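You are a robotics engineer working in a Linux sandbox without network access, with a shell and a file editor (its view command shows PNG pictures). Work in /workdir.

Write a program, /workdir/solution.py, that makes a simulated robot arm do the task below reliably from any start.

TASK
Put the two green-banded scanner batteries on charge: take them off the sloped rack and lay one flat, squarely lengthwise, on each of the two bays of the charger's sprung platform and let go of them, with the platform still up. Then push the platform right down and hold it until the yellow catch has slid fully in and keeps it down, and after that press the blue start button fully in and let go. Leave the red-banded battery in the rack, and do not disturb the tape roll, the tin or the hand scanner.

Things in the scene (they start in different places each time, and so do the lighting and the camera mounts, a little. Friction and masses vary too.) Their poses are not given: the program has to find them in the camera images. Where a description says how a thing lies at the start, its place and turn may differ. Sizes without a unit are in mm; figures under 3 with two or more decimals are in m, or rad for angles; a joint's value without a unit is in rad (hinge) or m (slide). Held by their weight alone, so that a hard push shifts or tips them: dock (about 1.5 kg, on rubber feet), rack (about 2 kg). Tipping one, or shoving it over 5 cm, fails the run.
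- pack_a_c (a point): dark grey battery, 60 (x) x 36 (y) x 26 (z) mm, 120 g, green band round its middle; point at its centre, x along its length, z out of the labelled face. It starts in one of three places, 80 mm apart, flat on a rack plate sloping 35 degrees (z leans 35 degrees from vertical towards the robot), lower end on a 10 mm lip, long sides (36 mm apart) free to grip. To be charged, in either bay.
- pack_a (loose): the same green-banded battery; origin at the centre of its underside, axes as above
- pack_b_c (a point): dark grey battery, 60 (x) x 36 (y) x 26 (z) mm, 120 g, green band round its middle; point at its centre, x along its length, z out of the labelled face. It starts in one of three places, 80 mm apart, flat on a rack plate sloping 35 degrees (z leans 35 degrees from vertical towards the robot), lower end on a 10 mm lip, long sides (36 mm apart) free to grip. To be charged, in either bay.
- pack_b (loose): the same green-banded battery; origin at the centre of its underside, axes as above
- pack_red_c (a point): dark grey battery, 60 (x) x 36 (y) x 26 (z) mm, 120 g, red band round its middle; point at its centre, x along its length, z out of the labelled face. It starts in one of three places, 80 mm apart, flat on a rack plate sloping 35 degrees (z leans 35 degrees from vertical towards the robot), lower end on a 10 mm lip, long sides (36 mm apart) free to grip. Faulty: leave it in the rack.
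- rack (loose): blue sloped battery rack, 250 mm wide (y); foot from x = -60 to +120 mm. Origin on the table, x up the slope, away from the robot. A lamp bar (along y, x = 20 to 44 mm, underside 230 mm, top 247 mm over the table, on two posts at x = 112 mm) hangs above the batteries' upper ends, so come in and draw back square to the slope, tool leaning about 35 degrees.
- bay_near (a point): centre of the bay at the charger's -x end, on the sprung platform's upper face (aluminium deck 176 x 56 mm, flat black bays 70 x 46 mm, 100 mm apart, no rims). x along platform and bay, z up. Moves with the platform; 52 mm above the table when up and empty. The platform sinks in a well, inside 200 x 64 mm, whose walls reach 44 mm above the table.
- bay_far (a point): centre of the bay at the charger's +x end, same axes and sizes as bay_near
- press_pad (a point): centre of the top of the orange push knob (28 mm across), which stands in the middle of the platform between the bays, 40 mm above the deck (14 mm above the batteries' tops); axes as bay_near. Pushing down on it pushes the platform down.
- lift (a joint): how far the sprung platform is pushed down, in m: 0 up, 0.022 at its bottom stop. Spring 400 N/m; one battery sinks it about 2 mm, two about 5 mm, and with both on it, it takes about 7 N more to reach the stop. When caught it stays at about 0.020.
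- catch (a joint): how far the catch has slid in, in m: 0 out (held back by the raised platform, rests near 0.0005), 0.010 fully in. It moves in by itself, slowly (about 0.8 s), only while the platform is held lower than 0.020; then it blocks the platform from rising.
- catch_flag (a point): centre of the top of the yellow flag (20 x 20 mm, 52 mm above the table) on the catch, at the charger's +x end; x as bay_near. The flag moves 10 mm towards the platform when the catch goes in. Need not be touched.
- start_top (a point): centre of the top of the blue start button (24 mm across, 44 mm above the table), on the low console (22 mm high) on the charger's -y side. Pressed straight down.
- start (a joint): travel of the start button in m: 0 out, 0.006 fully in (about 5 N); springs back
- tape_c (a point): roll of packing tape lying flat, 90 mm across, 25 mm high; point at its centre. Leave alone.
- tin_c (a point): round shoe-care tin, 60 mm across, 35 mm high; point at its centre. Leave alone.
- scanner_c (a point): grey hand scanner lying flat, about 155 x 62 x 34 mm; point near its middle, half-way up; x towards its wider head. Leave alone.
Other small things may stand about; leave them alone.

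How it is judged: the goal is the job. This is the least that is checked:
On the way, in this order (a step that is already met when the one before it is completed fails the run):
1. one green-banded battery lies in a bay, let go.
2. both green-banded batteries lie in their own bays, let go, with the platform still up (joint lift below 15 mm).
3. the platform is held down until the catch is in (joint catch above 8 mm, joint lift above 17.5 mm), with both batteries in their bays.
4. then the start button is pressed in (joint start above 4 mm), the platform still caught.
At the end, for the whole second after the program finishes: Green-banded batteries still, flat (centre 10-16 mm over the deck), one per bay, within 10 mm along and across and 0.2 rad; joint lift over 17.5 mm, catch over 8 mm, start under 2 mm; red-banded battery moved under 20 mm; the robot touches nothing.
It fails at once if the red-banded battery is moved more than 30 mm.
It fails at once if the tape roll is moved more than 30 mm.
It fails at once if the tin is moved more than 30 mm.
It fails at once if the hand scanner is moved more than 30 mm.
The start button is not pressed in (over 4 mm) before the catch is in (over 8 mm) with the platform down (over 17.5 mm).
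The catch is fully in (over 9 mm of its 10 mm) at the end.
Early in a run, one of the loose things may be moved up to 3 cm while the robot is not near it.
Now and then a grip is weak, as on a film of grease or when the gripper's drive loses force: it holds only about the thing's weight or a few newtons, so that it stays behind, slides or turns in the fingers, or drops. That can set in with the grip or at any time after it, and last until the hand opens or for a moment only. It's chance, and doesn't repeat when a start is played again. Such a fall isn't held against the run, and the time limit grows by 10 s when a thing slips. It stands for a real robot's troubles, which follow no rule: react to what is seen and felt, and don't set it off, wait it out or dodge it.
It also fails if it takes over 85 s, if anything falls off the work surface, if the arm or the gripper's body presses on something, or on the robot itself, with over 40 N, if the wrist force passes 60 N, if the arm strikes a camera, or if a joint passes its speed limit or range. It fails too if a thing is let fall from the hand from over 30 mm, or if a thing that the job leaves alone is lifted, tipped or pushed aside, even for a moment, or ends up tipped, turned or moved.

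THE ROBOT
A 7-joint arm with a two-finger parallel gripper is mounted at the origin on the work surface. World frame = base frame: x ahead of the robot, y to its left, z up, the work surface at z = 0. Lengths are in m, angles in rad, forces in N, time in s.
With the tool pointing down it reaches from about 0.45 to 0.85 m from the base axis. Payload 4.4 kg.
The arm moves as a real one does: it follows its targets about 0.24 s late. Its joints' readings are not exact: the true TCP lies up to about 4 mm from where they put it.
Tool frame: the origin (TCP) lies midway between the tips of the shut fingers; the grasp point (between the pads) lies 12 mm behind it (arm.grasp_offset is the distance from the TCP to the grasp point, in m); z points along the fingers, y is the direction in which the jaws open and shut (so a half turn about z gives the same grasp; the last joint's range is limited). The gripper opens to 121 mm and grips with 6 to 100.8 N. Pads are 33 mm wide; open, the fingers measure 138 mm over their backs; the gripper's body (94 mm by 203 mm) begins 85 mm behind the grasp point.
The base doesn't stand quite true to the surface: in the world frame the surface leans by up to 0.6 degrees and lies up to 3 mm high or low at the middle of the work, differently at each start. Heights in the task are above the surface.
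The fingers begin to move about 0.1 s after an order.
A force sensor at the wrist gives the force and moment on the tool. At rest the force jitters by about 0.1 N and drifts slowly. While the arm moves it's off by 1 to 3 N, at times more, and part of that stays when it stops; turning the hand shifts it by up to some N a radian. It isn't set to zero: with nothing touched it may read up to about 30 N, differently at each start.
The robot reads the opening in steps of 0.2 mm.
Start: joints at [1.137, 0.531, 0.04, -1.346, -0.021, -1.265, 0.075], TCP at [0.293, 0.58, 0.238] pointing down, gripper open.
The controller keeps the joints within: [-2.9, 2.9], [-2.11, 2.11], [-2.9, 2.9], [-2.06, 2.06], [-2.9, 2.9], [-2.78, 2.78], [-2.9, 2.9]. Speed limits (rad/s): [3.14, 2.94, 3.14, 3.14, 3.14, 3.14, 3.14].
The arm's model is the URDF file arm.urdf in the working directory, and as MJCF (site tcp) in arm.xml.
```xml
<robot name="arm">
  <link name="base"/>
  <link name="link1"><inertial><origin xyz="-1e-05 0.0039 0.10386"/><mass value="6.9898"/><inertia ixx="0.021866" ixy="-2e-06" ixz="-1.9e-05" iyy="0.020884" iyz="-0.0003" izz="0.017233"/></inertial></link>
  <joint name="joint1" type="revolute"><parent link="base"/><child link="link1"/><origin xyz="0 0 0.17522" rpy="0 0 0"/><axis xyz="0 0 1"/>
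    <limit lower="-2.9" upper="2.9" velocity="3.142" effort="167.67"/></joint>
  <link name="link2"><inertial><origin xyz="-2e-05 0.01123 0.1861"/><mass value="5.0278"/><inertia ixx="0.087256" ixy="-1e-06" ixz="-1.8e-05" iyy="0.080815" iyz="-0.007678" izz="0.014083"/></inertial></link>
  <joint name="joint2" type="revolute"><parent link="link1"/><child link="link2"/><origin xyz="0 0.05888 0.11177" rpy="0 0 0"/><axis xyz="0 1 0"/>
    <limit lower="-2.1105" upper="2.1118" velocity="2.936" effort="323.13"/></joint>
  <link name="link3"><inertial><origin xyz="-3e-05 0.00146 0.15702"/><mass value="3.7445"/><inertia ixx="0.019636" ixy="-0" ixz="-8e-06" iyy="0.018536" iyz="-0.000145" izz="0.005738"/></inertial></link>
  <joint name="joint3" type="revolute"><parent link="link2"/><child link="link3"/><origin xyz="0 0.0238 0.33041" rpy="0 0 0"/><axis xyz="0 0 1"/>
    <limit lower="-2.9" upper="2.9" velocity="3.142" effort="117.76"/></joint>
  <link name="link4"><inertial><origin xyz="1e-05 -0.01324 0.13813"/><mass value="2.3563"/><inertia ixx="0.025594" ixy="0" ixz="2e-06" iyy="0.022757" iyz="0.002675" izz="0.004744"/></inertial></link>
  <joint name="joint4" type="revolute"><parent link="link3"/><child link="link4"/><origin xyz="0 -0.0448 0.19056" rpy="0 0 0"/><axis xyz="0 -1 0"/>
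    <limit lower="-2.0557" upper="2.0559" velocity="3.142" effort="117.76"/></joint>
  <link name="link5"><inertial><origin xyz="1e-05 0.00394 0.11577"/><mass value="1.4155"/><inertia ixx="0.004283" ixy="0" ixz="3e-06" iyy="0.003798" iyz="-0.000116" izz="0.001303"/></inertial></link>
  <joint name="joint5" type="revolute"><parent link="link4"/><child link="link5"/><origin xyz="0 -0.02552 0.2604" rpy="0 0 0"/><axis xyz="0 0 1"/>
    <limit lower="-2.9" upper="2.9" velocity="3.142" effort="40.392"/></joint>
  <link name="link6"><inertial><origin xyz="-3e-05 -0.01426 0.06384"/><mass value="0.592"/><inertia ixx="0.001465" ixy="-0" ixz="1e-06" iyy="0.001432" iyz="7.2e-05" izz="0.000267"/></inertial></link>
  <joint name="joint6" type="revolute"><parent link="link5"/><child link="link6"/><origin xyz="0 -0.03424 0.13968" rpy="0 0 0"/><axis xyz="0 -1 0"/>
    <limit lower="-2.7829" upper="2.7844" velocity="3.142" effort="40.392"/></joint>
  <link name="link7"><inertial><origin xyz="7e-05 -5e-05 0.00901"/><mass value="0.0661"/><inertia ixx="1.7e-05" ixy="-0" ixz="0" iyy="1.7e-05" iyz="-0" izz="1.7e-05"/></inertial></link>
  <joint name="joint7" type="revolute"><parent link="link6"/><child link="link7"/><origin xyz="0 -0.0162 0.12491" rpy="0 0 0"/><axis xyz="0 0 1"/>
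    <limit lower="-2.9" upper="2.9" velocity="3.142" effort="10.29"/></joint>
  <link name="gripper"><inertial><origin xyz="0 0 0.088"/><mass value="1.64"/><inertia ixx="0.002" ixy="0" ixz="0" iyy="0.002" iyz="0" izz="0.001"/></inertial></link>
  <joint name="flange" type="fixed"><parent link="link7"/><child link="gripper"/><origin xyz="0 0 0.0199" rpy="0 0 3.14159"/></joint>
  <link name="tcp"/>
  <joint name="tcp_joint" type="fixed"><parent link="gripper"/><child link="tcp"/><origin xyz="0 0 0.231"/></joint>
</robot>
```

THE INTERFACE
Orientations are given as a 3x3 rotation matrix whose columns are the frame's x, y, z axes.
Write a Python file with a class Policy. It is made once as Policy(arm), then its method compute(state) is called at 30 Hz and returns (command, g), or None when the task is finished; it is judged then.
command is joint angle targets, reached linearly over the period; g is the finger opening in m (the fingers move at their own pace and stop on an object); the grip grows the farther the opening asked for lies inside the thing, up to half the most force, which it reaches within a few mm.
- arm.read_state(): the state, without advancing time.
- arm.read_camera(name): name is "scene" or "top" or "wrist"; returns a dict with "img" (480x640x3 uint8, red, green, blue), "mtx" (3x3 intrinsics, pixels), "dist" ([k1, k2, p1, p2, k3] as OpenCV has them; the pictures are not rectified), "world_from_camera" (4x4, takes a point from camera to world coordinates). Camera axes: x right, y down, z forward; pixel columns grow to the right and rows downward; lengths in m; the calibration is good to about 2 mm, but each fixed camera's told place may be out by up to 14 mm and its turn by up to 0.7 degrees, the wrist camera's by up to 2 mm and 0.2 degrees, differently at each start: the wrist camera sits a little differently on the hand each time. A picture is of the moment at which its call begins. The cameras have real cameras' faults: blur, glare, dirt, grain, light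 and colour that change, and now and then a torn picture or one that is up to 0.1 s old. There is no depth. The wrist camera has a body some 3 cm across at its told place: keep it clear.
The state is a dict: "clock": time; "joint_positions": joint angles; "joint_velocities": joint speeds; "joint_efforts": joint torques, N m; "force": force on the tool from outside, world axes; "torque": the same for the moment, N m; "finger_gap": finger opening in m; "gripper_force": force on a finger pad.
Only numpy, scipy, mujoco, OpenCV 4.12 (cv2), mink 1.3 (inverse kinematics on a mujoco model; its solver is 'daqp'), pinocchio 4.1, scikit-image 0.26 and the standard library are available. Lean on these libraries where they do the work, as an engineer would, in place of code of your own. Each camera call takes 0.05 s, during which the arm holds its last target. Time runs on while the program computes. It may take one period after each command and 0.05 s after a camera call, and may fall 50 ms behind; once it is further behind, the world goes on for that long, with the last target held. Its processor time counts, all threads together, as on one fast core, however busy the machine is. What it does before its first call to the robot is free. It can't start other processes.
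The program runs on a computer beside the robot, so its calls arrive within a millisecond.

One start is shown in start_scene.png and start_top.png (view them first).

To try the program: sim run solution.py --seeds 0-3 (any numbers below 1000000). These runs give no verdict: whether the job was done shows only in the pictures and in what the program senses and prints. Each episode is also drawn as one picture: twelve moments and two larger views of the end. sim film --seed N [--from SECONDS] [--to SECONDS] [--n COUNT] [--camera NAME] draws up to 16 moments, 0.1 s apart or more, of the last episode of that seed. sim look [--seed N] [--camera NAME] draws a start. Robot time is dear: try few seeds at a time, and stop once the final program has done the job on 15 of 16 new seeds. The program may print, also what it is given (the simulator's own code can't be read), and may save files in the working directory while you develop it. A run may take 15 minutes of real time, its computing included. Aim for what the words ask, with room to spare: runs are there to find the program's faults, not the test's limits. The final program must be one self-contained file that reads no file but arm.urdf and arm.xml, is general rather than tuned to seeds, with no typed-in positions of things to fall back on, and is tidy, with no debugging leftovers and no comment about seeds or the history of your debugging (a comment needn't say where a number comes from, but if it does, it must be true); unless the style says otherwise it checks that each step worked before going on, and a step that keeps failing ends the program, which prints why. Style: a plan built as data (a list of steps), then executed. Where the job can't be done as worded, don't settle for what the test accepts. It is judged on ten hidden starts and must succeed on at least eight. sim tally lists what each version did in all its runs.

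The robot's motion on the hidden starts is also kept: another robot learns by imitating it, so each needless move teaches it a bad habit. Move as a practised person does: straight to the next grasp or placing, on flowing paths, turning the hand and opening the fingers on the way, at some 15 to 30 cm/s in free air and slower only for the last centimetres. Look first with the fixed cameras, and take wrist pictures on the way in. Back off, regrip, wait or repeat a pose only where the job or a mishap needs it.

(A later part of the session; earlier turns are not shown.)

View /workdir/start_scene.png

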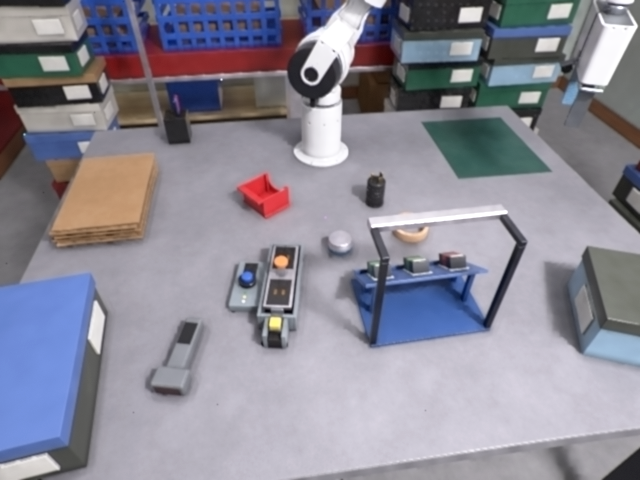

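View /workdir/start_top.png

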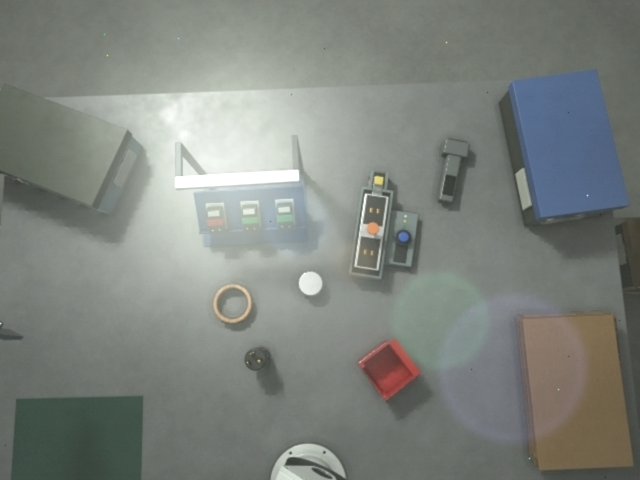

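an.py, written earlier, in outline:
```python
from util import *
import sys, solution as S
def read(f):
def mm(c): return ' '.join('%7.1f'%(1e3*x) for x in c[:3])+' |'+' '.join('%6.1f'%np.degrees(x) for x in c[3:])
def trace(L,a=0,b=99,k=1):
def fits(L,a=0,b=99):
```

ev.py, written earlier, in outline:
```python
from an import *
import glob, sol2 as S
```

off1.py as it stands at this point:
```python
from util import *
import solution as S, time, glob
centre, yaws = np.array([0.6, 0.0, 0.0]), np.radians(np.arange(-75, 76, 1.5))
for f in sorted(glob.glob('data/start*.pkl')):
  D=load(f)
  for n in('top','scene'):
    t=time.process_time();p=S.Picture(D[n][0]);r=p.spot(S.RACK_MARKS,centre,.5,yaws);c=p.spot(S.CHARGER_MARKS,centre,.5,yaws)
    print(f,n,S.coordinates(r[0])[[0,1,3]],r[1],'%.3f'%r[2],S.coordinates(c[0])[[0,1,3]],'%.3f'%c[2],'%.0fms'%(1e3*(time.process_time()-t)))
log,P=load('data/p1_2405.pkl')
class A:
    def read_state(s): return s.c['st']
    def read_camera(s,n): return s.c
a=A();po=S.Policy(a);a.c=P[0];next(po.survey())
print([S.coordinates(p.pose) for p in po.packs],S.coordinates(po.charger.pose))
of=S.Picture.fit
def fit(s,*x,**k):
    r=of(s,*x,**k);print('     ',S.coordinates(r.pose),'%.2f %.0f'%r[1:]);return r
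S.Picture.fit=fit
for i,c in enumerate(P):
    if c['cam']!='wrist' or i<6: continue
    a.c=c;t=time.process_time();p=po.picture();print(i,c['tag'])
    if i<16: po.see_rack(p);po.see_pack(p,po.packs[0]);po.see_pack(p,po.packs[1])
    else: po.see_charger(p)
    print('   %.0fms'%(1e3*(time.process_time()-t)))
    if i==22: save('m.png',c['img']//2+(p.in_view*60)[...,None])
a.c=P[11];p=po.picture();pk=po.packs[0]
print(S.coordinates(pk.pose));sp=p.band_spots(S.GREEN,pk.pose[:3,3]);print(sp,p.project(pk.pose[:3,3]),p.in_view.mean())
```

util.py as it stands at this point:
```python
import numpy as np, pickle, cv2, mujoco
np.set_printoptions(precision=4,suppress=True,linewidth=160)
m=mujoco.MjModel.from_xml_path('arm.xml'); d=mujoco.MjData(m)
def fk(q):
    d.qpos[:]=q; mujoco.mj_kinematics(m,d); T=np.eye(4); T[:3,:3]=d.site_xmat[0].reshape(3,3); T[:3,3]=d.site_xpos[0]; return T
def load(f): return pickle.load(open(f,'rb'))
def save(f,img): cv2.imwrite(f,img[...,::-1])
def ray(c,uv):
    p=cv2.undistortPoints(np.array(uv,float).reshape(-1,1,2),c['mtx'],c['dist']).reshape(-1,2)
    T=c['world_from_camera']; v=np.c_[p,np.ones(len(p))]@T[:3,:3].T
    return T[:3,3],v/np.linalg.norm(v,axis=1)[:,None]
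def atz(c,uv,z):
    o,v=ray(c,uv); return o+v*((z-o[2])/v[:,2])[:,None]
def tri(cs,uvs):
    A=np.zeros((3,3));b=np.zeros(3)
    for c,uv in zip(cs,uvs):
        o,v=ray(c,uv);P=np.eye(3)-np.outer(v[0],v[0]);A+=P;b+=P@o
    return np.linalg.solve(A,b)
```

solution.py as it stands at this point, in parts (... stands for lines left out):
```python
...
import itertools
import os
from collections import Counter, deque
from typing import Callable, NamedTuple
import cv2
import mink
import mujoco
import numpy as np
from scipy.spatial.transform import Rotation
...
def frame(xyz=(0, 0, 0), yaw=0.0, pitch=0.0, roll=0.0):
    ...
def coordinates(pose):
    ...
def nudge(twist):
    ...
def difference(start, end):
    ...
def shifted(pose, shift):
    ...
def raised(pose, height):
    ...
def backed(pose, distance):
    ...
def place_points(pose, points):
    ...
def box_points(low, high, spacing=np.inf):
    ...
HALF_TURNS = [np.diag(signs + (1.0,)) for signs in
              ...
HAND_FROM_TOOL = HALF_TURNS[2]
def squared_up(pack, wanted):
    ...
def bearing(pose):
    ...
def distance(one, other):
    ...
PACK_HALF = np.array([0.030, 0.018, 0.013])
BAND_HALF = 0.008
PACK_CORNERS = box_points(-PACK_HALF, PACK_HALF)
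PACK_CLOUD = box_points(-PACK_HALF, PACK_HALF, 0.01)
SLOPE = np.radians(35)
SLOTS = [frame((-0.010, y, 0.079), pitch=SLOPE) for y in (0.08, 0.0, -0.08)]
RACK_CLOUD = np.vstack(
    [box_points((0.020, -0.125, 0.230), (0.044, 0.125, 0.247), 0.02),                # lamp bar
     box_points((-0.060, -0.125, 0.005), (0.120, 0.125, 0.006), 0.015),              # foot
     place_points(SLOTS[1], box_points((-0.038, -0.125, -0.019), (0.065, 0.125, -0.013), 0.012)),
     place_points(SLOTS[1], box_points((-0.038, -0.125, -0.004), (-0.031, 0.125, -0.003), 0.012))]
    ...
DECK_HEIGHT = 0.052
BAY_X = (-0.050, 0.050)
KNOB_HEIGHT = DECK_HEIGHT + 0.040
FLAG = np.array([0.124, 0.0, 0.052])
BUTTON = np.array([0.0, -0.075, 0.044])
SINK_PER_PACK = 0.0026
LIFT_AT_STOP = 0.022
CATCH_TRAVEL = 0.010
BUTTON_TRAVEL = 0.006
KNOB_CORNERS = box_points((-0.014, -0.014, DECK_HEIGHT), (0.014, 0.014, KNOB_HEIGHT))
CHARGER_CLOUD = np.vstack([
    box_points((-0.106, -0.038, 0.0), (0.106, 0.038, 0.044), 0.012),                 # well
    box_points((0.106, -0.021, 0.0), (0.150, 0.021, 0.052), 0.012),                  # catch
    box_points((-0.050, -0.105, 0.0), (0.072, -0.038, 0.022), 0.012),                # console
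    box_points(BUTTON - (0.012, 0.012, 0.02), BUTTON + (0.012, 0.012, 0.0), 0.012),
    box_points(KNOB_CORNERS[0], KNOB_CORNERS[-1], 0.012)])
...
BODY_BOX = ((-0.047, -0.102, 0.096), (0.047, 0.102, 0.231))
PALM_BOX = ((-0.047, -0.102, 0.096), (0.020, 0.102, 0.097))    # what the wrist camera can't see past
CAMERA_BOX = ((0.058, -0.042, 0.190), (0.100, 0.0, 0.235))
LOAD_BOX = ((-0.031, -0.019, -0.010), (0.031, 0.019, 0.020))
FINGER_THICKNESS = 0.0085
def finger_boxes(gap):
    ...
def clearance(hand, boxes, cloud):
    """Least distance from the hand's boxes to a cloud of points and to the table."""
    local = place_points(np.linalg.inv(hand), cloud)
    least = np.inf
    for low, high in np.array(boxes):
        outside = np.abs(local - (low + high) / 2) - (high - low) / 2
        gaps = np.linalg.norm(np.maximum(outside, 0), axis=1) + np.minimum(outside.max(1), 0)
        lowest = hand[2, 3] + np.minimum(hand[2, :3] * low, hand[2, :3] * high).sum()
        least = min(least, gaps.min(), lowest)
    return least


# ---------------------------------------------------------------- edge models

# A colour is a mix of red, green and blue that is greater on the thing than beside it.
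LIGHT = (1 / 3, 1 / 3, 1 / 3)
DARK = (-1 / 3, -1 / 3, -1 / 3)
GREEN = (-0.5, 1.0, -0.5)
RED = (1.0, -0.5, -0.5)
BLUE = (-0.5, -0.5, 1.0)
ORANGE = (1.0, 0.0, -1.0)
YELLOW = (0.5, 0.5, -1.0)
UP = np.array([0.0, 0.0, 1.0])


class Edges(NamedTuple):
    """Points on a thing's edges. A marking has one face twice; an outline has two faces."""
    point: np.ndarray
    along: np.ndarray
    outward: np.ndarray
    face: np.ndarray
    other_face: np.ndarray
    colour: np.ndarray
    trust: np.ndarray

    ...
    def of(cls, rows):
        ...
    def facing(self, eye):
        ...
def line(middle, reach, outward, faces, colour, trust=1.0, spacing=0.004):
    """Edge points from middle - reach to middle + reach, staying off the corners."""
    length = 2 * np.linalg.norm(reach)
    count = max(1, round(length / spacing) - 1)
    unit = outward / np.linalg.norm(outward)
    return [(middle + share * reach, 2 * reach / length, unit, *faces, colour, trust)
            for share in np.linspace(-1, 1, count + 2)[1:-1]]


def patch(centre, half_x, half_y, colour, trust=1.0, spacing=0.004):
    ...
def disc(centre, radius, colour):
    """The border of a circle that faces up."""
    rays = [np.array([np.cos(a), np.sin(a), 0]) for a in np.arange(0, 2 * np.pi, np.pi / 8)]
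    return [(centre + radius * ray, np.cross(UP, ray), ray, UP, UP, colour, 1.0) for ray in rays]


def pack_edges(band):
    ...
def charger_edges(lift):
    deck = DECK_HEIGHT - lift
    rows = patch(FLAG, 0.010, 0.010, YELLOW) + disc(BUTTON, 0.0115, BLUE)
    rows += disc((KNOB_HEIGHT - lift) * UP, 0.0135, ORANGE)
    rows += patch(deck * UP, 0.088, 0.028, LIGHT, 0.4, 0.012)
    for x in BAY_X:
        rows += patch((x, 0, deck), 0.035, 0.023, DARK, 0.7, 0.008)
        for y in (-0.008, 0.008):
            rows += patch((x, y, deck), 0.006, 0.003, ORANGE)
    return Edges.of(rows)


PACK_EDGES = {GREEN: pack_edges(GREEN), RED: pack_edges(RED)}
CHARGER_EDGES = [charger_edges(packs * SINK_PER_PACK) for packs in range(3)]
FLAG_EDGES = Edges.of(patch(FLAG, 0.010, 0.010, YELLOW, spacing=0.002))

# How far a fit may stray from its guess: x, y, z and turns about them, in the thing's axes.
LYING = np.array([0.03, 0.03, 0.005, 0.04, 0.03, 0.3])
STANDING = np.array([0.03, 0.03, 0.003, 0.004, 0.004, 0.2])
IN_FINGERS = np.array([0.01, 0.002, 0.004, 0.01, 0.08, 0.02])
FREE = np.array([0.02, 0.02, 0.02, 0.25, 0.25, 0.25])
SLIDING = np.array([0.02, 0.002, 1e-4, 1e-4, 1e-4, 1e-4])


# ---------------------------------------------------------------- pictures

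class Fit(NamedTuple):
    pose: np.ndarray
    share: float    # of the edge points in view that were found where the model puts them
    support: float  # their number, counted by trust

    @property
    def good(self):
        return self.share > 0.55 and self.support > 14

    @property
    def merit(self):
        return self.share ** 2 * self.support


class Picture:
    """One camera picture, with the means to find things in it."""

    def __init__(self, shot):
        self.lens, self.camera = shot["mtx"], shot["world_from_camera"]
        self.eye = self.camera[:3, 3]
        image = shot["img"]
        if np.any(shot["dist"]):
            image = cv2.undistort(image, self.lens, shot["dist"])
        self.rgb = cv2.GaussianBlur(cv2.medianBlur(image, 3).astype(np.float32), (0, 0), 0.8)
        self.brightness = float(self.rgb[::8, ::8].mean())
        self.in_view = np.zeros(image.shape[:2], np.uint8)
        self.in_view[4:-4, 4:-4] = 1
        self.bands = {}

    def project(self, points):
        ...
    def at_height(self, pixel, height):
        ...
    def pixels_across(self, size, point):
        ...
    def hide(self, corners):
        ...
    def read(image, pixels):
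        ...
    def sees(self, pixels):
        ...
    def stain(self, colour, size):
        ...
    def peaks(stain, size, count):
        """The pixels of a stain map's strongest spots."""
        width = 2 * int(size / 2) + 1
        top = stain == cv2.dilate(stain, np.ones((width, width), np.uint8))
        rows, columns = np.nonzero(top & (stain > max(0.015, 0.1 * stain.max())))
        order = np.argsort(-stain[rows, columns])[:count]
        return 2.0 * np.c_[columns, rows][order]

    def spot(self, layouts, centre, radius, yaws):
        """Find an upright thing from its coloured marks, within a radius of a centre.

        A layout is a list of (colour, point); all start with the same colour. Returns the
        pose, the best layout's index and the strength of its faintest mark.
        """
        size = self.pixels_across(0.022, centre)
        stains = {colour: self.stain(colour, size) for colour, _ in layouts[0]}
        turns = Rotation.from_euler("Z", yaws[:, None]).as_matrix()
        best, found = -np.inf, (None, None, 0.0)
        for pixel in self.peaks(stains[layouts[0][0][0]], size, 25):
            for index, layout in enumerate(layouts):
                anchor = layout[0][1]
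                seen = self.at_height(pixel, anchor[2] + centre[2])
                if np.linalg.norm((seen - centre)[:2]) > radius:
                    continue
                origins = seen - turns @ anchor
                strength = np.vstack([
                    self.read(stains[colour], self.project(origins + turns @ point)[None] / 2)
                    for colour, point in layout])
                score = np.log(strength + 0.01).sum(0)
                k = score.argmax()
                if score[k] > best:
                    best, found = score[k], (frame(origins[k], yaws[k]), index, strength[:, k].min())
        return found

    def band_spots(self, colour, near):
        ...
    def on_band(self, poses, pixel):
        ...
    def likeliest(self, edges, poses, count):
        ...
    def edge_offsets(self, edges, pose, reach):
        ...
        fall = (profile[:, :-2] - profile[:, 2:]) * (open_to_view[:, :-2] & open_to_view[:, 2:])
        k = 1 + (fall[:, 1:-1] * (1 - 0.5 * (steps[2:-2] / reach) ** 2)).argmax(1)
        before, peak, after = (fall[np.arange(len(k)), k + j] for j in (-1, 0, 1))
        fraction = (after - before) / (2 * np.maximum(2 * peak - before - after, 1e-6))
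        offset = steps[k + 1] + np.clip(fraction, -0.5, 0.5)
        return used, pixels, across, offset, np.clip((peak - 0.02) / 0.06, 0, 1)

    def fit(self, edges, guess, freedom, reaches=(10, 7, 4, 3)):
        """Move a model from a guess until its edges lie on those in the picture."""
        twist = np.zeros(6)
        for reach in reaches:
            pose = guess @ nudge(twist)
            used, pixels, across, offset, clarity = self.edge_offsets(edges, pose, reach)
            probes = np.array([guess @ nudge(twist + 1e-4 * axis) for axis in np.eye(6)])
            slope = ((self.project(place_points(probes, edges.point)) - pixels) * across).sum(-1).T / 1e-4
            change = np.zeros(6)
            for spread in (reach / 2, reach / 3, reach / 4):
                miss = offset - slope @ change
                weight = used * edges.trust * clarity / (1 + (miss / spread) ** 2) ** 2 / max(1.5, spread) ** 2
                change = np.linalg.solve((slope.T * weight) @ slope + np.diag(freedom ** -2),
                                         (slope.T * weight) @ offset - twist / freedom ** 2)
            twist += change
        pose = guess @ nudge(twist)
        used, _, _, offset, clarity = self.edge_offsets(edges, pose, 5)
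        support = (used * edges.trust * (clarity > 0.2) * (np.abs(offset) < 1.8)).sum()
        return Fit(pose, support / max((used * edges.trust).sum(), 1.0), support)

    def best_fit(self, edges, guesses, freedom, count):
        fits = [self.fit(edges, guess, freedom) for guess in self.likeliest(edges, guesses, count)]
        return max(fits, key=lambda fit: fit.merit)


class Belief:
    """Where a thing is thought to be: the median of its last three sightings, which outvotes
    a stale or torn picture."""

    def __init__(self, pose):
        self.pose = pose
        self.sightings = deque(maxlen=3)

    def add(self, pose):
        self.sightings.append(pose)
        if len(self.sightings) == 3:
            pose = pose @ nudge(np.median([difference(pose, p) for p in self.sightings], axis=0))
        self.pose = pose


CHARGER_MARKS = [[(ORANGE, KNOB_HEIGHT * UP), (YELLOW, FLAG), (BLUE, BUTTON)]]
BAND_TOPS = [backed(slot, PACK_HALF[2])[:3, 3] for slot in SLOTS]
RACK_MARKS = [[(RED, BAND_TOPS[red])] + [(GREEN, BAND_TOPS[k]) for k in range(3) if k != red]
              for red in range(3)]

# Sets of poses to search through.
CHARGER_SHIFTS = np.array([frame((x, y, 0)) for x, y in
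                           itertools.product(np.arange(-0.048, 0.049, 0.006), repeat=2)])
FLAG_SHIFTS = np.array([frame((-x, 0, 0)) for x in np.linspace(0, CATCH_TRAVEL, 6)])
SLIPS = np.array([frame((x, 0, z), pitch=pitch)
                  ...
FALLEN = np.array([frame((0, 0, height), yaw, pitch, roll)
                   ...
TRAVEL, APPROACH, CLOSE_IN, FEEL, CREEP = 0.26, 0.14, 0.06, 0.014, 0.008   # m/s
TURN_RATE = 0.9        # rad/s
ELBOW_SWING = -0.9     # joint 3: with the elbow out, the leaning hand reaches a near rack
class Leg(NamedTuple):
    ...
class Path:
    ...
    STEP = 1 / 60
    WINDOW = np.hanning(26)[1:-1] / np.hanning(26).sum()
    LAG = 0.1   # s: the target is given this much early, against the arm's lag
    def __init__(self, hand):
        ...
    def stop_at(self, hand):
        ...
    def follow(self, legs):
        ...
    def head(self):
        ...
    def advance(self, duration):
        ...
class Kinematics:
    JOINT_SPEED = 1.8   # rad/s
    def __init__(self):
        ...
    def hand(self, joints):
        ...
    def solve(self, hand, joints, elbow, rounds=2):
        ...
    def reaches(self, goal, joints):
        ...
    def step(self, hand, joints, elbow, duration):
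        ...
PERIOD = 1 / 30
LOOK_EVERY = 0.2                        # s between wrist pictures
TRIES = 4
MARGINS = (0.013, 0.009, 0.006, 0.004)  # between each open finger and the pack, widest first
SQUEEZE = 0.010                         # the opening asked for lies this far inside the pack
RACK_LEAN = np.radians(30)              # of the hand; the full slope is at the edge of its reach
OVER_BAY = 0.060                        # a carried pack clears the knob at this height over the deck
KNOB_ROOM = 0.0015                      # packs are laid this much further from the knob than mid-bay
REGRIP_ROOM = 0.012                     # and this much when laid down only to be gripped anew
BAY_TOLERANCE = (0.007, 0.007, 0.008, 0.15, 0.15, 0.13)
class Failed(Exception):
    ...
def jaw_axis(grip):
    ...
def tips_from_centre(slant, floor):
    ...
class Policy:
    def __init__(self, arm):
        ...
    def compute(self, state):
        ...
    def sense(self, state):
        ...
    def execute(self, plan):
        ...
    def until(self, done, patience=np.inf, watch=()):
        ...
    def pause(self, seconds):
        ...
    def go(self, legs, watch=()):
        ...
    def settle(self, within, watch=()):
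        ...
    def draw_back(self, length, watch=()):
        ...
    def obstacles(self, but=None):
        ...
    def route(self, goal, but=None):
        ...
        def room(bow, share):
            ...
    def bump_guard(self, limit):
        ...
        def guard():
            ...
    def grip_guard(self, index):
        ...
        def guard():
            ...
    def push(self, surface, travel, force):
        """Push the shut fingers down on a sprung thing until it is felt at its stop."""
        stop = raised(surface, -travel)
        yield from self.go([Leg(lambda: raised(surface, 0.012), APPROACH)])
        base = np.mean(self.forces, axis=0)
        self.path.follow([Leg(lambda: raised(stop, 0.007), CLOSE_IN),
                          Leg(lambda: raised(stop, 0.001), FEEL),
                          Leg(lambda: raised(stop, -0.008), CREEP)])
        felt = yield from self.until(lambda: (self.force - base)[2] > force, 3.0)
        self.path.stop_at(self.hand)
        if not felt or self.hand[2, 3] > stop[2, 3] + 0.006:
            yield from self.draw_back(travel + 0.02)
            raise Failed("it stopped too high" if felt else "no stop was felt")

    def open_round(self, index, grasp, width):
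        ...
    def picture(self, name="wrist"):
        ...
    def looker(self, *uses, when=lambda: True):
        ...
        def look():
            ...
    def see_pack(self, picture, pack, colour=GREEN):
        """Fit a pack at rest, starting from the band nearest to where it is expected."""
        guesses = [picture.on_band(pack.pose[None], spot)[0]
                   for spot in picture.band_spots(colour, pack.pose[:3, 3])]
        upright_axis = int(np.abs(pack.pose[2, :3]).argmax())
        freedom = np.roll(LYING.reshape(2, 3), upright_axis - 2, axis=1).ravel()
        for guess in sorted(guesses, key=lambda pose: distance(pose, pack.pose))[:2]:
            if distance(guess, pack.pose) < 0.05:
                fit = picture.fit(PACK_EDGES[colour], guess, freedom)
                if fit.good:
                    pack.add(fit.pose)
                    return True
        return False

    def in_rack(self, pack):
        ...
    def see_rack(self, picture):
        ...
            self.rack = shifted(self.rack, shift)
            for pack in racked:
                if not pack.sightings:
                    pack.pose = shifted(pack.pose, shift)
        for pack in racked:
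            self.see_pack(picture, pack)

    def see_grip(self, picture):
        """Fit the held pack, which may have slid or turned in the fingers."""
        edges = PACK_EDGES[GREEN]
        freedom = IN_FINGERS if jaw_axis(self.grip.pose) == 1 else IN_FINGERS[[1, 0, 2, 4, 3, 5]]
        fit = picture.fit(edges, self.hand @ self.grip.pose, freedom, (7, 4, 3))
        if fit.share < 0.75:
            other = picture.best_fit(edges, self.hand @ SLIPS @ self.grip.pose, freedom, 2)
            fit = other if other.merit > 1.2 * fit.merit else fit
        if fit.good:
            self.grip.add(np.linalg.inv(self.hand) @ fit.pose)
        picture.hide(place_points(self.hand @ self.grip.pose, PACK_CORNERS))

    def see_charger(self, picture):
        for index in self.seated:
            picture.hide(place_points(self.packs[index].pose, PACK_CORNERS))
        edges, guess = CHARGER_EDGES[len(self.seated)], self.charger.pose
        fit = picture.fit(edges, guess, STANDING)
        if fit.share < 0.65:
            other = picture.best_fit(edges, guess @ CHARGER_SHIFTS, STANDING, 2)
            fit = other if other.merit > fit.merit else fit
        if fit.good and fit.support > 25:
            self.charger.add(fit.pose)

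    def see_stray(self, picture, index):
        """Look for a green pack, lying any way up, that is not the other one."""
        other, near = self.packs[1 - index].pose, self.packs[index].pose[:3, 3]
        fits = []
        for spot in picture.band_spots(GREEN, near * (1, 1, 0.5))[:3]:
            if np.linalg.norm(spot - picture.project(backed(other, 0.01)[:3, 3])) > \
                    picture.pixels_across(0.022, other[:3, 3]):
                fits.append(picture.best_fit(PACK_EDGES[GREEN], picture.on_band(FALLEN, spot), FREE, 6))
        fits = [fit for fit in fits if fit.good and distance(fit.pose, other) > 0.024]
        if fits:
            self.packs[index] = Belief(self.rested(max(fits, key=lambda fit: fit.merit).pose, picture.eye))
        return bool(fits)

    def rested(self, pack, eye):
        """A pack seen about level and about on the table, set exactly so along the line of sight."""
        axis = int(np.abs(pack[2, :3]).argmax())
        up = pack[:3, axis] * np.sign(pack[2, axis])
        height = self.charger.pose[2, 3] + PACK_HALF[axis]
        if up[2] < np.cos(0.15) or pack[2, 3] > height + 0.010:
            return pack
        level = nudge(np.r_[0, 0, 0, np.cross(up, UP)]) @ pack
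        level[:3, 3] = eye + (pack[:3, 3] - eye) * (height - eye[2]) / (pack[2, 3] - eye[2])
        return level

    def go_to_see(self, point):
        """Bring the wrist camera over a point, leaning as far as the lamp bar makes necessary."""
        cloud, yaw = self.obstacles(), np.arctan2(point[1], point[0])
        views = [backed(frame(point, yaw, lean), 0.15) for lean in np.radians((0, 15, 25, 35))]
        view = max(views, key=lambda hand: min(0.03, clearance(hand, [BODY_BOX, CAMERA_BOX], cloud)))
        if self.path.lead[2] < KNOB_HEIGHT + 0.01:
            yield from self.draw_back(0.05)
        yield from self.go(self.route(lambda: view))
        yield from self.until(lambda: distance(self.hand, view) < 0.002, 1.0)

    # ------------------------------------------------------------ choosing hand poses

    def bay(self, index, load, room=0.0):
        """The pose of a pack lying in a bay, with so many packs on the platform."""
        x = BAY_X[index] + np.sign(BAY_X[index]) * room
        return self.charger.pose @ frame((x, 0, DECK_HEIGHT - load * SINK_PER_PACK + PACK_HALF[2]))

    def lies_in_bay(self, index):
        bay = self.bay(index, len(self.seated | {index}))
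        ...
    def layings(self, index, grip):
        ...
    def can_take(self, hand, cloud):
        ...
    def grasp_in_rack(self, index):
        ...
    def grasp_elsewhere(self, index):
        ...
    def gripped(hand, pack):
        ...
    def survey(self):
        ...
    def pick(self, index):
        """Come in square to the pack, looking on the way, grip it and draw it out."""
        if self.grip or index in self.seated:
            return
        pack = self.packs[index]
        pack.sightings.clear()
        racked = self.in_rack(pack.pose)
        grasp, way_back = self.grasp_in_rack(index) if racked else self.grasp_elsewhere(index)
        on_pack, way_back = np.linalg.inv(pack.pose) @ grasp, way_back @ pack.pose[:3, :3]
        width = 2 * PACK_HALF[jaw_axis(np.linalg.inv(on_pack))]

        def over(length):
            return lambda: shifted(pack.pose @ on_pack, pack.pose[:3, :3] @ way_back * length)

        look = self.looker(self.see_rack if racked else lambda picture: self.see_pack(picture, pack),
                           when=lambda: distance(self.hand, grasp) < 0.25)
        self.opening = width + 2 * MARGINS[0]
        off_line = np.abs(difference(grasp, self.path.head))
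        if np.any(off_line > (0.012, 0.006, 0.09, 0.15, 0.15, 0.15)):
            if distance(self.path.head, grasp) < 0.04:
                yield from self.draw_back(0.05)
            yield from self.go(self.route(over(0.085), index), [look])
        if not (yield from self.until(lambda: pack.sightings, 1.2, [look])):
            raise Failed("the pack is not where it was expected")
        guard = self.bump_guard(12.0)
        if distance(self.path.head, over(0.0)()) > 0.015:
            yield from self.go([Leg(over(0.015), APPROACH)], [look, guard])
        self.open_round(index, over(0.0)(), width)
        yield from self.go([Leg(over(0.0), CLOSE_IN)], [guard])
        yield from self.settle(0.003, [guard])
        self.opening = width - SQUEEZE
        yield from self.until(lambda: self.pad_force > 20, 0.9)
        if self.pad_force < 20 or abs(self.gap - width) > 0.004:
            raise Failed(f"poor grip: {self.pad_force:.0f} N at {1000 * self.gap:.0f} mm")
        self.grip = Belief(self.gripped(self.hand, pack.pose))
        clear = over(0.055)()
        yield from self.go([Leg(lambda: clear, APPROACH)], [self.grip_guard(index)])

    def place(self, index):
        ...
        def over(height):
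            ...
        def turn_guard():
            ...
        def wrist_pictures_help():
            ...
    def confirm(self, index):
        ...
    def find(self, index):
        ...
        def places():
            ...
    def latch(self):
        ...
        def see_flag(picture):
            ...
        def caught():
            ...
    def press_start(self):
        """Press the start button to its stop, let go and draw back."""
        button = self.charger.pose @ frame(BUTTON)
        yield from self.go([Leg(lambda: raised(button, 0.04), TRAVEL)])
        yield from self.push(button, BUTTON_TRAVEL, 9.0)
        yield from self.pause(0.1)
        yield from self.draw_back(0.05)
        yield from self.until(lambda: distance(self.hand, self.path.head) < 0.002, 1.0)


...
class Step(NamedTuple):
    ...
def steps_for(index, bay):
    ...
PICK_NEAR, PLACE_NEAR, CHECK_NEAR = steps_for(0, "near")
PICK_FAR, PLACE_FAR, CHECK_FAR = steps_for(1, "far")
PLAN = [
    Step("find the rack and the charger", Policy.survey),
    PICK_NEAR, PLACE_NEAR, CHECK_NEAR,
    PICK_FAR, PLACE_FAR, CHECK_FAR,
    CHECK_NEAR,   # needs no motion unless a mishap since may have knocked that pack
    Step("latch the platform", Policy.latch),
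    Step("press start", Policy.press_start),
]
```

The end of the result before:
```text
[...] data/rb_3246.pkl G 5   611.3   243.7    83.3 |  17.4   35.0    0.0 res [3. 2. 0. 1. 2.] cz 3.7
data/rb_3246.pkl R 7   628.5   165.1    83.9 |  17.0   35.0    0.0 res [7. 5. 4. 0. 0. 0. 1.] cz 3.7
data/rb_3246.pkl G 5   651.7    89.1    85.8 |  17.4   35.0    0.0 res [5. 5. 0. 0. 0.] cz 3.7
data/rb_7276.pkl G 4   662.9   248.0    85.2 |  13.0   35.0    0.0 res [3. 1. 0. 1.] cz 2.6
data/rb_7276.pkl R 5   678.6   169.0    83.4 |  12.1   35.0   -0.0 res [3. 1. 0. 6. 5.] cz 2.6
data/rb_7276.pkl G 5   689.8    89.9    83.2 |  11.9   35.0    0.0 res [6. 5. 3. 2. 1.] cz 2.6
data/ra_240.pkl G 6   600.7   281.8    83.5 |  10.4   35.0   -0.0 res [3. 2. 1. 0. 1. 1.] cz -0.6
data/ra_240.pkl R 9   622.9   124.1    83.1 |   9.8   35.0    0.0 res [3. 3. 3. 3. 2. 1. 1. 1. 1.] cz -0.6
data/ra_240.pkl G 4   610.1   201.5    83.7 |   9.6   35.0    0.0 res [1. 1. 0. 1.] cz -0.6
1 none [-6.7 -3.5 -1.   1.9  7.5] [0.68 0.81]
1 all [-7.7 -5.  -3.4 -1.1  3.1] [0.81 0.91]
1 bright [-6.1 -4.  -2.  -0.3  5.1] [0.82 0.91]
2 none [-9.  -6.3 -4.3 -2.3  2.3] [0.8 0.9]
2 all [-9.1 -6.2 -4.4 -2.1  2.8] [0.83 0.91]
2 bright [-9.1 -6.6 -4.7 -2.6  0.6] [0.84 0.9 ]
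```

```bash
cd /workdir; cat > ev2.py <<'E'
from an import *
import glob, sol2 as S
from ev import pic
DS=[]
for f in sorted(glob.glob('data/rb_*'))+['data/ra_240.pkl']:
    L=read(f);P=[p for r in L for p in r['pics'] if p['cam']=='wrist']
    for i in (0,1):
        if '7276' in f and i: continue
        r=[r for r in L if r['grip'] is not None and r['cur'][-3]==str(i)][0];t=r['st']['clock']
        H=fk(r['st']['joint_positions'])@S.HAND_FROM_TOOL
        inh=[p for p in P if p['step']==f'place({i},)' and p['st']['finger_gap']<.037][1:4]
        DS.append((H,r['grip'],[p for p in P if p['step']==f'pick({i},)' and p['st']['clock']<t][-3:],inh))
for gam in (1,1.5,2.2):
  PP=[([pic(p,gam) for p in d[2]],[pic(p,gam) for p in d[3]]) for d in DS]
  for name,sw,br in [('none',1e-3,lambda e:1),('all',1,lambda e:1),('bright',1,lambda e:(np.abs(e.colour[:,0])!=.5)*(np.abs(e.colour[:,1])!=.5))]:
    S.SWELLING=np.array([1,.7,.7])*sw;S.BR=br;E=[];G=[];Pi=[]
    for (A,B),(H,g,a,b) in zip(PP,DS):
        gs=[]
        for P,p in zip(B,b):
            Hh=fk(p['st']['joint_positions'])@S.HAND_FROM_TOOL
            gs.append(np.linalg.inv(Hh)@P.fit(S.PACK_EDGES[S.GREEN],Hh@S.shifted(g,(-.002,0,-.003)),np.array([.03,.002,.03,.01,.02,.02])).pose)
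            Pi.append(np.degrees(S.coordinates(np.linalg.inv(Hh)@P.fit(S.PACK_EDGES[S.GREEN],Hh@gs[-1]@S.frame(pitch=-.15),np.array([.03,.002,.03,.01,.3,.02])).pose)[4]))
        gm=S.frame(np.median([x[:3,3] for x in gs],axis=0),pitch=np.radians(5));G.append(gm[2,3]*1e3);T=H@gm
        e=[]
        for P in A:
            gu=P.on_band(T[None],min(P.band_spots(S.GREEN,T[:3,3]),key=lambda u:np.linalg.norm(u-P.project(T[:3,3]))))[0]
            e.append(S.difference(T,P.fit(S.PACK_EDGES[S.GREEN],gu,np.array([.03,.03,.05,.04,.02,.3])).pose)[:3]*1e3)
        E.append(e)
    E=np.array(E)
    print(gam,name,'inhand z',np.mean(G).round(1),'depth err mean',E[:,:,2].mean(0).round(1),'sd',E[:,:,2].std(0).round(1),'x',E[:,:,0].mean(0).round(1),'pitch',np.percentile(Pi,[5,50,95]).round(1))
E
OMP_NUM_THREADS=1 python ev2.py
```

```text
1 none inhand z 0.8 depth err mean [6.6 5.  2.9] sd [4.4 2.8 1.5] x [3.6 2.7 1.6] pitch [3.1 4.  5.7]
1 all inhand z 0.4 depth err mean [3.5 2.9 1.4] sd [4.  2.1 1.6] x [2.6 2.1 1.1] pitch [3.8 4.6 5.8]
1 bright inhand z 0.8 depth err mean [4.9 3.6 1.8] sd [2.6 2.  1.2] x [2.9 2.2 1.2] pitch [3.3 4.3 6.1]
1.5 none inhand z 0.2 depth err mean [4.1 3.5 1.7] sd [3.2 2.7 1.5] x [2.9 2.3 1.3] pitch [3.5 4.3 6. ]
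1.5 all inhand z 0.2 depth err mean [3.5 2.5 1.1] sd [4.5 2.4 1.9] x [2.6 2.  1. ] pitch [3.9 4.6 6.1]
1.5 bright inhand z 0.2 depth err mean [2.9 2.5 1.2] sd [2.5 1.9 1.4] x [2.5 2.  1.1] pitch [4.2 4.5 6.3]
2.2 none inhand z -0.5 depth err mean [2.7 1.5 0.8] sd [4.1 2.6 1.2] x [2.5 1.7 1. ] pitch [3.3 4.6 6.3]
2.2 all inhand z -0.1 depth err mean [3.3 1.5 1. ] sd [4.7 2.5 1.8] x [2.6 1.7 1.1] pitch [4.  4.6 6.3]
2.2 bright inhand z -0.3 depth err mean [2.4 1.  0.6] sd [4.5 2.1 1.3] x [2.4 1.6 1. ] pitch [4.3 4.7 6.4]
```

```bash
cd /workdir; python - <<'E'
s=open('solution.py').read()
def rep(a,b):
    global s
    assert s.count(a)==1,(s.count(a),a); s=s.replace(a,b)
a=s.index("    def fit(self, edges"); b=s.index("class Belief")
s=s[:a]+'''    def fit(self, edges, guess, freedom, reaches=(10, 7, 4, 3)):
        """Move a model from a guess until its edges lie on those in the picture.

        Blur and glare make bright markings look bigger, and so nearer. That swelling, which
        depends on an edge's direction, is fitted along with the pose.
        """
        stiffness = np.diag(np.r_[freedom, SWELLING] ** -2)
        unknowns = np.zeros(len(stiffness))
        for reach in reaches:
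            twist = unknowns[:6]
            used, pixels, across, offset, clarity = self.edge_offsets(edges, guess @ nudge(twist), reach)
            probes = np.array([guess @ nudge(twist + 1e-4 * axis) for axis in np.eye(6)])
            moves = ((self.project(place_points(probes, edges.point)) - pixels) * across).sum(-1) / 1e-4
            u, v = across.T
            swells = np.c_[np.ones_like(u), u * u - v * v, 2 * u * v] * edges.brighter[:, None]
            slope, found = np.c_[moves.T, swells], offset + twist @ moves
            for spread in (reach / 2, reach / 3, reach / 4):
                miss = (found - slope @ unknowns) / spread
                weighted = slope.T * (used * edges.trust * clarity / ((1 + miss ** 2) * max(1.5, spread)) ** 2)
                unknowns = np.linalg.solve(weighted @ slope + stiffness, weighted @ found)
        pose = guess @ nudge(unknowns[:6])
        used, _, _, offset, clarity = self.edge_offsets(edges, pose, 5)
        miss = offset - swells @ unknowns[6:]
        support = (used * edges.trust * (clarity > 0.2) / (1 + (miss / 1.6) ** 4)).sum()
        return Fit(pose, support / max((used * edges.trust).sum(), 1.0), support)

    def best_fit(self, edges, guesses, freedom, count):
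        return best([self.fit(edges, guess, freedom) for guess in self.likeliest(edges, guesses, count)])

    def retilted(self, fit, freedom):
        """A green pack's fit, tried again from tilts that look much the same in one picture."""
        eye = (self.eye - fit.pose[:3, 3]) @ fit.pose[:3, :3]
        face = int(np.abs(eye).argmax())
        pivot = frame(np.eye(3)[face] * np.sign(eye) * PACK_HALF)
        for axis in range(3):
            if axis != face and freedom[3 + axis] > 0.1:
                tilts = [pivot @ nudge(angle * np.eye(6)[3 + axis]) @ np.linalg.inv(pivot)
                         for angle in (-0.35, 0.35)]
                fit = best([fit] + [self.fit(PACK_EDGES[GREEN], fit.pose @ tilt, freedom, (7, 5, 4, 3))
                                    for tilt in tilts])
        return fit


'''+s[b:]
rep('''class Picture:''','''def best(fits):
    return max(fits, key=lambda fit: fit.merit)


class Picture:''')
rep("best, found = -np.inf, (None, None, 0.0)","top_score, found = -np.inf, (None, None, 0.0)")
rep('''                if score[k] > best:
                    best, found = score[k], (frame(origins[k], yaws[k]), index, strength[:, k].min())''','''                if score[k] > top_score:
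                    top_score = score[k]
                    found = frame(origins[k], yaws[k]), index, strength[:, k].min()''')
rep("UP = np.array([0.0, 0.0, 1.0])","BRIGHTER = {LIGHT: 1, ORANGE: 1, YELLOW: 1, DARK: -1, GREEN: 0, RED: 0, BLUE: 0}\nUP = np.array([0.0, 0.0, 1.0])")
rep("    colour: np.ndarray\n","    colour: np.ndarray\n    brighter: np.ndarray\n")
rep("unit, *faces, colour, trust)","unit, *faces, colour, BRIGHTER[colour], trust)")
rep("UP, UP, colour, 1.0) for ray","UP, UP, colour, 0, 1.0) for ray")
rep("IN_FINGERS = np.array([0.01, 0.002, 0.004, 0.01, 0.08, 0.02])","STANDING_STILL = np.array([0.004, 0.004, 0.001, 0.002, 0.002, 0.02])\nIN_FINGERS = np.array([0.01, 0.002, 0.005, 0.01, 0.15, 0.02])")
rep("1e-4, 1e-4, 1e-4, 1e-4])\n","1e-4, 1e-4, 1e-4, 1e-4])\nSWELLING = np.array([1.0, 0.7, 0.7])   # pixels: all round, and more one way than another\n")
rep('''        self.rgb = cv2.GaussianBlur(cv2.medianBlur(image, 3).astype(np.float32), (0, 0), 0.8)''','''        self.rgb = cv2.GaussianBlur(cv2.LUT(cv2.medianBlur(image, 3), self.LIGHT_LEVELS), (0, 0), 0.8)''')
rep('''find things in it."""
''','''find things in it."""
    LIGHT_LEVELS = np.linspace(0, 1, 256, dtype=np.float32) ** 1.5   # undoes some of the gamma
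''')
rep("self.share > 0.55 and","self.share > 0.52 and")
a=s.index("    def see_grip("); b=s.index("    def rested(")
s=s[:a]+'''    def see_grip(self, picture):
        """Fit the held pack, which may have slid or turned in the fingers."""
        edges = PACK_EDGES[GREEN]
        freedom = IN_FINGERS if jaw_axis(self.grip.pose) == 1 else IN_FINGERS[[1, 0, 2, 4, 3, 5]]
        fit = picture.fit(edges, self.hand @ self.grip.pose, freedom, (7, 4, 3))
        other = fit
        if fit.share < 0.7:
            other = best([fit, picture.best_fit(edges, self.hand @ SLIPS @ self.grip.pose, freedom, 2)])
        if fit.share < 0.88:
            other = picture.retilted(other, freedom)
        fit = other if other.share > fit.share + 0.04 else fit
        if fit.good:
            self.grip.add(np.linalg.inv(self.hand) @ fit.pose)
        picture.hide(place_points(self.hand @ self.grip.pose, PACK_CORNERS))

    def see_charger(self, picture):
        """Fit the charger where it is expected, or else search round about for it."""
        for index in self.seated:
            picture.hide(place_points(self.packs[index].pose, PACK_CORNERS))
        edges, guess = CHARGER_EDGES[len(self.seated)], self.charger.pose
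        fit = picture.fit(edges, guess, STANDING_STILL if self.seated else STANDING)
        if fit.share < 0.65:
            fit = best([fit, picture.best_fit(edges, guess @ CHARGER_SHIFTS, STANDING, 2)])
        if fit.good and (fit.support > 25 or distance(fit.pose, guess) < 0.006):
            self.charger.add(fit.pose)

    def see_stray(self, picture, index):
        """Look for a green pack, lying any way up, that is not the other one."""
        last, other = self.packs[index].pose, self.packs[1 - index].pose
        other_band = backed(other, 0.01)[:3, 3]
        fits = []
        for spot in picture.band_spots(GREEN, last[:3, 3] * (1, 1, 0.5))[:3]:
            if np.linalg.norm(spot - picture.project(other_band)) < picture.pixels_across(0.022, other_band):
                continue
            fit = picture.best_fit(PACK_EDGES[GREEN], picture.on_band(FALLEN, spot), FREE, 6)
            if fit.share > 0.4:
                fit = picture.retilted(fit, FREE)
                fits.append(self.at_rest(picture, fit, spot))
        fits = [fit for fit in fits if fit.good and distance(fit.pose, other) > 0.024]
        if fits:
            self.packs[index] = Belief(best(fits).pose)
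        return bool(fits)

    def at_rest(self, picture, fit, spot):
        """One picture tells depth and tilt poorly, so prefer to a pack's free fit one that lies
        on the table, the deck or the rack and matches about as well."""
        axis = int(np.abs(fit.pose[2, :3]).argmax())
        up = fit.pose[:3, axis] * np.sign(fit.pose[2, axis])
        level = fit.pose.copy()
        level[:3, :3] = Rotation.align_vectors([UP], [up])[0].as_matrix() @ level[:3, :3]
        table = self.charger.pose[2, 3] + PACK_HALF[axis] - level[2, 3]
        guesses = [raised(level, table), raised(level, table + DECK_HEIGHT - SINK_PER_PACK),
                   squared_up(self.rack @ SLOTS[1], fit.pose)]
        guesses = picture.on_band(np.array(guesses), spot)
        likely = [True, distance(guesses[1], self.bay(0, 1)) < 0.04 or distance(guesses[1], self.bay(1, 1)) < 0.04,
                  self.in_rack(guesses[2])]
        resting = best([picture.fit(PACK_EDGES[GREEN], guess, lying(guess) * (1, 1, 1, 0.5, 0.5, 0.5))
                        for guess in guesses[likely]])
        return resting if resting.share > fit.share - 0.05 and resting.good else fit

'''+s[s.index("    def go_to_see("):]
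rep('''        upright_axis = int(np.abs(pack.pose[2, :3]).argmax())
        freedom = np.roll(LYING.reshape(2, 3), upright_axis - 2, axis=1).ravel()
''','')
rep("picture.fit(PACK_EDGES[colour], guess, freedom)","picture.fit(PACK_EDGES[colour], guess, lying(guess))")
rep('''

# ---------------------------------------------------------------- pictures''','''

def lying(pack):
    """LYING, for a pack that may have any of its axes upright."""
    upright = int(np.abs(pack[2, :3]).argmax())
    return np.roll(LYING.reshape(2, 3), upright - 2, axis=1).ravel()


# ---------------------------------------------------------------- pictures''')
rep("LYING = np.array([0.03, 0.03, 0.005,","LYING = np.array([0.03, 0.03, 0.004,")
rep("lying(guess) * (1, 1, 1, 0.5, 0.5, 0.5))","0.5 * lying(guess))")
rep("max(0.015, 0.1 * stain.max())","max(0.015, 0.12 * stain.max())")
rep("yield from self.go([Leg(over(0.0), CLOSE_IN)], [guard])","yield from self.go([Leg(over(0.0), CLOSE_IN)], [look, guard])")
rep('''            raise Failed("it stopped too high" if felt else "no stop was felt")
''','''            raise Failed("it stopped too high" if felt else "no stop was felt")
        yield from self.pause(0.1)
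''')
rep("        yield from self.pause(0.1)\n        yield from self.draw_back(0.05)\n","        yield from self.draw_back(0.05)\n")
open('solution.py','w').write(s)
E
cat > rep.py <<'E'
# replay perception on logged pictures
from an import *
import time
class A:
    def read_state(s): return s.c['st']
    def read_camera(s,n): return s.c
def at(L,t):
    i=min((i for i,r in enumerate(L) if r['pics']),key=lambda i:abs(L[i]['pics'][0]['st']['clock']-t));r=L[i-1]
    a=A();a.c=L[i]['pics'][0];po=S.Policy(a);po.rack=r['rack'];po.charger=S.Belief(r['charger']);po.packs=[S.Belief(p) for p in r['packs']]
    po.grip=S.Belief(r['grip']) if r['grip'] is not None else None
    return po,po.picture()
of=S.Picture.fit;V=[0]
def fit(s,*x,**k):
    r=of(s,*x,**k)
    if V[0]:print('     ',mm(S.coordinates(r.pose)),'%.2f %.0f'%r[1:])
    return r
S.Picture.fit=fit
E
python -c "
from rep import *
L=read('data/rb_7276.pkl');V[0]=1
for t in (10.87,16.23):
  po,p=at(L,t);print(po.see_stray(p,1),mm(S.coordinates(po.packs[1].pose)))
V[0]=0
for t in (13.57,13.78,14.37):
  po,p=at(L,t);po.see_grip(p);print(mm(S.coordinates(po.grip.pose)))
"; OMP_NUM_THREADS=1 python off1.py | grep -v scene | head -10
python -c "
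import cv2,numpy as np,solution as S
from util import *
c=load('data/start1.pkl')['top'][0]
for f in ['start_top.png']+[f'pics/look_{i}.png' for i in range(1,7)]:
  p=S.Picture(dict(c,img=cv2.imread(f)[...,::-1].copy()));ce=np.array([.6,0,0]);y=np.radians(np.arange(-75,76,1.5))
  r=p.spot(S.RACK_MARKS,ce,.5,y);k=p.spot(S.CHARGER_MARKS,ce,.5,y);print(f,S.coordinates(r[0])[[0,1,3]],r[1:],S.coordinates(k[0])[[0,1,3]],k[2])"
```

```text
        689.8    87.0    63.8 |  12.0    7.7   -5.6 0.77 48
        689.9    81.6    66.3 |   8.2    6.5  -29.3 0.61 42
        686.4    82.2    73.9 |   8.1   -1.5  -13.6 0.68 41
        688.4    82.0    67.7 |  31.5   -1.5   12.0 0.33 20
        693.8    78.5    54.1 |-169.1   -9.8  144.9 0.57 19
        693.7    78.5    54.2 |  10.9    9.8 -144.9 0.57 20
        690.9    87.3    62.3 |  11.9   11.2   -5.7 0.79 49
        691.8    91.1    64.6 |  11.2   21.4   10.4 0.86 54
        692.1    88.8    76.8 |  12.1   33.5    0.6 0.94 59
        688.7    90.2    64.8 |  12.9    6.8    8.8 0.78 49
        698.5    88.1    15.8 |   6.3    0.0   -0.1 0.40 25
        693.1    81.0    81.0 |  14.2   34.9   -3.0 0.54 33
True   692.1    88.8    76.8 |  12.1   33.5    0.6
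        635.4  -228.4    61.8 | -13.7   -3.8  -43.8 0.59 43
        634.4  -232.5    54.4 | 167.8    1.8 -145.4 0.76 29
        634.4  -232.6    54.6 | -12.3   -2.1  144.6 0.76 29
        633.8  -228.4    42.3 | -10.9   -4.2 -155.4 0.64 25
        633.8  -228.4    41.4 | 169.2    3.9  155.0 0.65 25
        637.4  -230.7    66.1 | -14.0    5.8   12.0 0.84 52
        636.0  -232.6    63.8 | -12.7    2.1   -0.5 0.92 57
        636.4  -230.7    64.1 | -12.9    2.0    8.7 0.92 57
        637.3  -232.4    66.3 | -13.1    6.9    3.0 0.90 57
        635.0  -231.4    63.2 | -12.4   -3.3    4.3 0.93 57
        634.9  -225.4    14.4 | -12.0   -0.0    0.0 0.36 23
        635.5  -232.4    63.5 | -12.6    0.0   -0.1 0.91 57
        601.8  -293.1    56.4 |  -1.9   -0.2    0.7 0.27 13
        589.5  -302.2    69.7 |  44.4   87.2    4.5 0.08 1
        589.5  -302.2    69.7 |-136.3  -87.2  174.7 0.08 1
        589.5  -302.1    69.7 |-134.5  -87.2   -4.0 0.08 1
        589.5  -302.2    69.7 |  44.4   87.2 -175.5 0.08 1
        600.7  -295.5    75.4 | -30.3   -2.6    1.8 0.20 10
        688.2  -285.3    68.7 |  95.9    4.0  -93.6 0.16 4
        688.0  -285.2    68.5 | -84.0   -3.7  -86.1 0.15 3
        688.0  -285.2    68.5 |  96.0    3.7   86.1 0.15 3
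        687.9  -285.2    68.5 | -83.9   -3.6   93.9 0.16 4
        706.7  -302.0    20.4 |  65.2   89.2 -167.5 0.14 2
        706.7  -302.0    20.4 |-114.8  -89.2  -12.4 0.14 2
True   635.5  -232.4    63.5 | -12.6    0.0   -0.1
    8.5     1.4     7.0 |   0.2    3.8   -0.0
    6.5     0.2     6.3 |  -0.4    2.9   -0.0
    6.6     0.2     6.5 |  -0.5    3.0   -0.1
data/start0.pkl top [0.6543 0.1412 0.1833] 1 0.409 [ 0.5259 -0.1577  0.2356] 0.884 46ms
data/start1.pkl top [0.6416 0.2301 0.3665] 2 0.391 [ 0.5074 -0.1546 -0.2356] 0.564 40ms
data/start2.pkl top [ 0.6384  0.1507 -0.0262] 1 0.397 [ 0.5316 -0.1612 -0.1309] 0.600 35ms
data/start3.pkl top [0.6204 0.1454 0.1833] 0 0.382 [ 0.5336 -0.2394  0.0524] 0.493 28ms
data/start4.pkl top [0.6383 0.2089 0.1309] 2 0.429 [ 0.5464 -0.1489 -0.1833] 0.716 26ms
data/start5.pkl top [0.6749 0.1674 0.1571] 1 0.552 [ 0.5475 -0.2066 -0.2094] 0.777 44ms
data/start6.pkl top [0.639  0.1683 0.3142] 1 0.492 [ 0.4904 -0.1459 -0.0524] 0.780 50ms
data/start7.pkl top [0.6047 0.1802 0.5236] 2 0.336 [ 0.543  -0.2216  0.1309] 0.277 57ms
data/start8.pkl top [0.5542 0.2545 0.4712] 2 0.387 [ 0.5215 -0.0893 -0.1309] 0.709 55ms
data/start9.pkl top [0.6499 0.1891 0.3665] 0 1.240 [ 0.4722 -0.074   0.1309] 1.682 35ms
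start_top.png [0.6109 0.0822 0.0524] (0, np.float32(0.19900604)) [ 0.5701 -0.1919 -0.1833] 0.41612828
pics/look_1.png [0.6612 0.1164 0.2094] (1, np.float32(0.40267226)) [ 0.543  -0.1821  0.2356] 0.91424394
pics/look_2.png [0.6392 0.1984 0.1047] (2, np.float32(0.42761537)) [ 0.5389 -0.151  -0.2094] 0.6830407
pics/look_3.png [0.6498 0.1165 0.1309] (0, np.float32(0.39079648)) [ 0.551  -0.2579  0.    ] 0.48185745
pics/look_4.png [0.7041 0.128  0.0524] (1, np.float32(0.5374017)) [ 0.5424 -0.2265 -0.3142] 0.75549376
pics/look_5.png [0.6528 0.1487 0.    ] (1, np.float32(0.41288215)) [ 0.5478 -0.1645 -0.1309] 0.570754
pics/look_6.png [0.6477 0.1667 0.2618] (1, np.float32(0.47302216)) [ 0.4898 -0.1409 -0.1047] 0.84861946
Traceback (most recent call last):
  File "/workdir/off1.py", line 13, in <module>
    a=A();po=S.Policy(a);a.c=P[0];next(po.survey())
                                  ~~~~^^^^^^^^^^^^^
StopIteration
```

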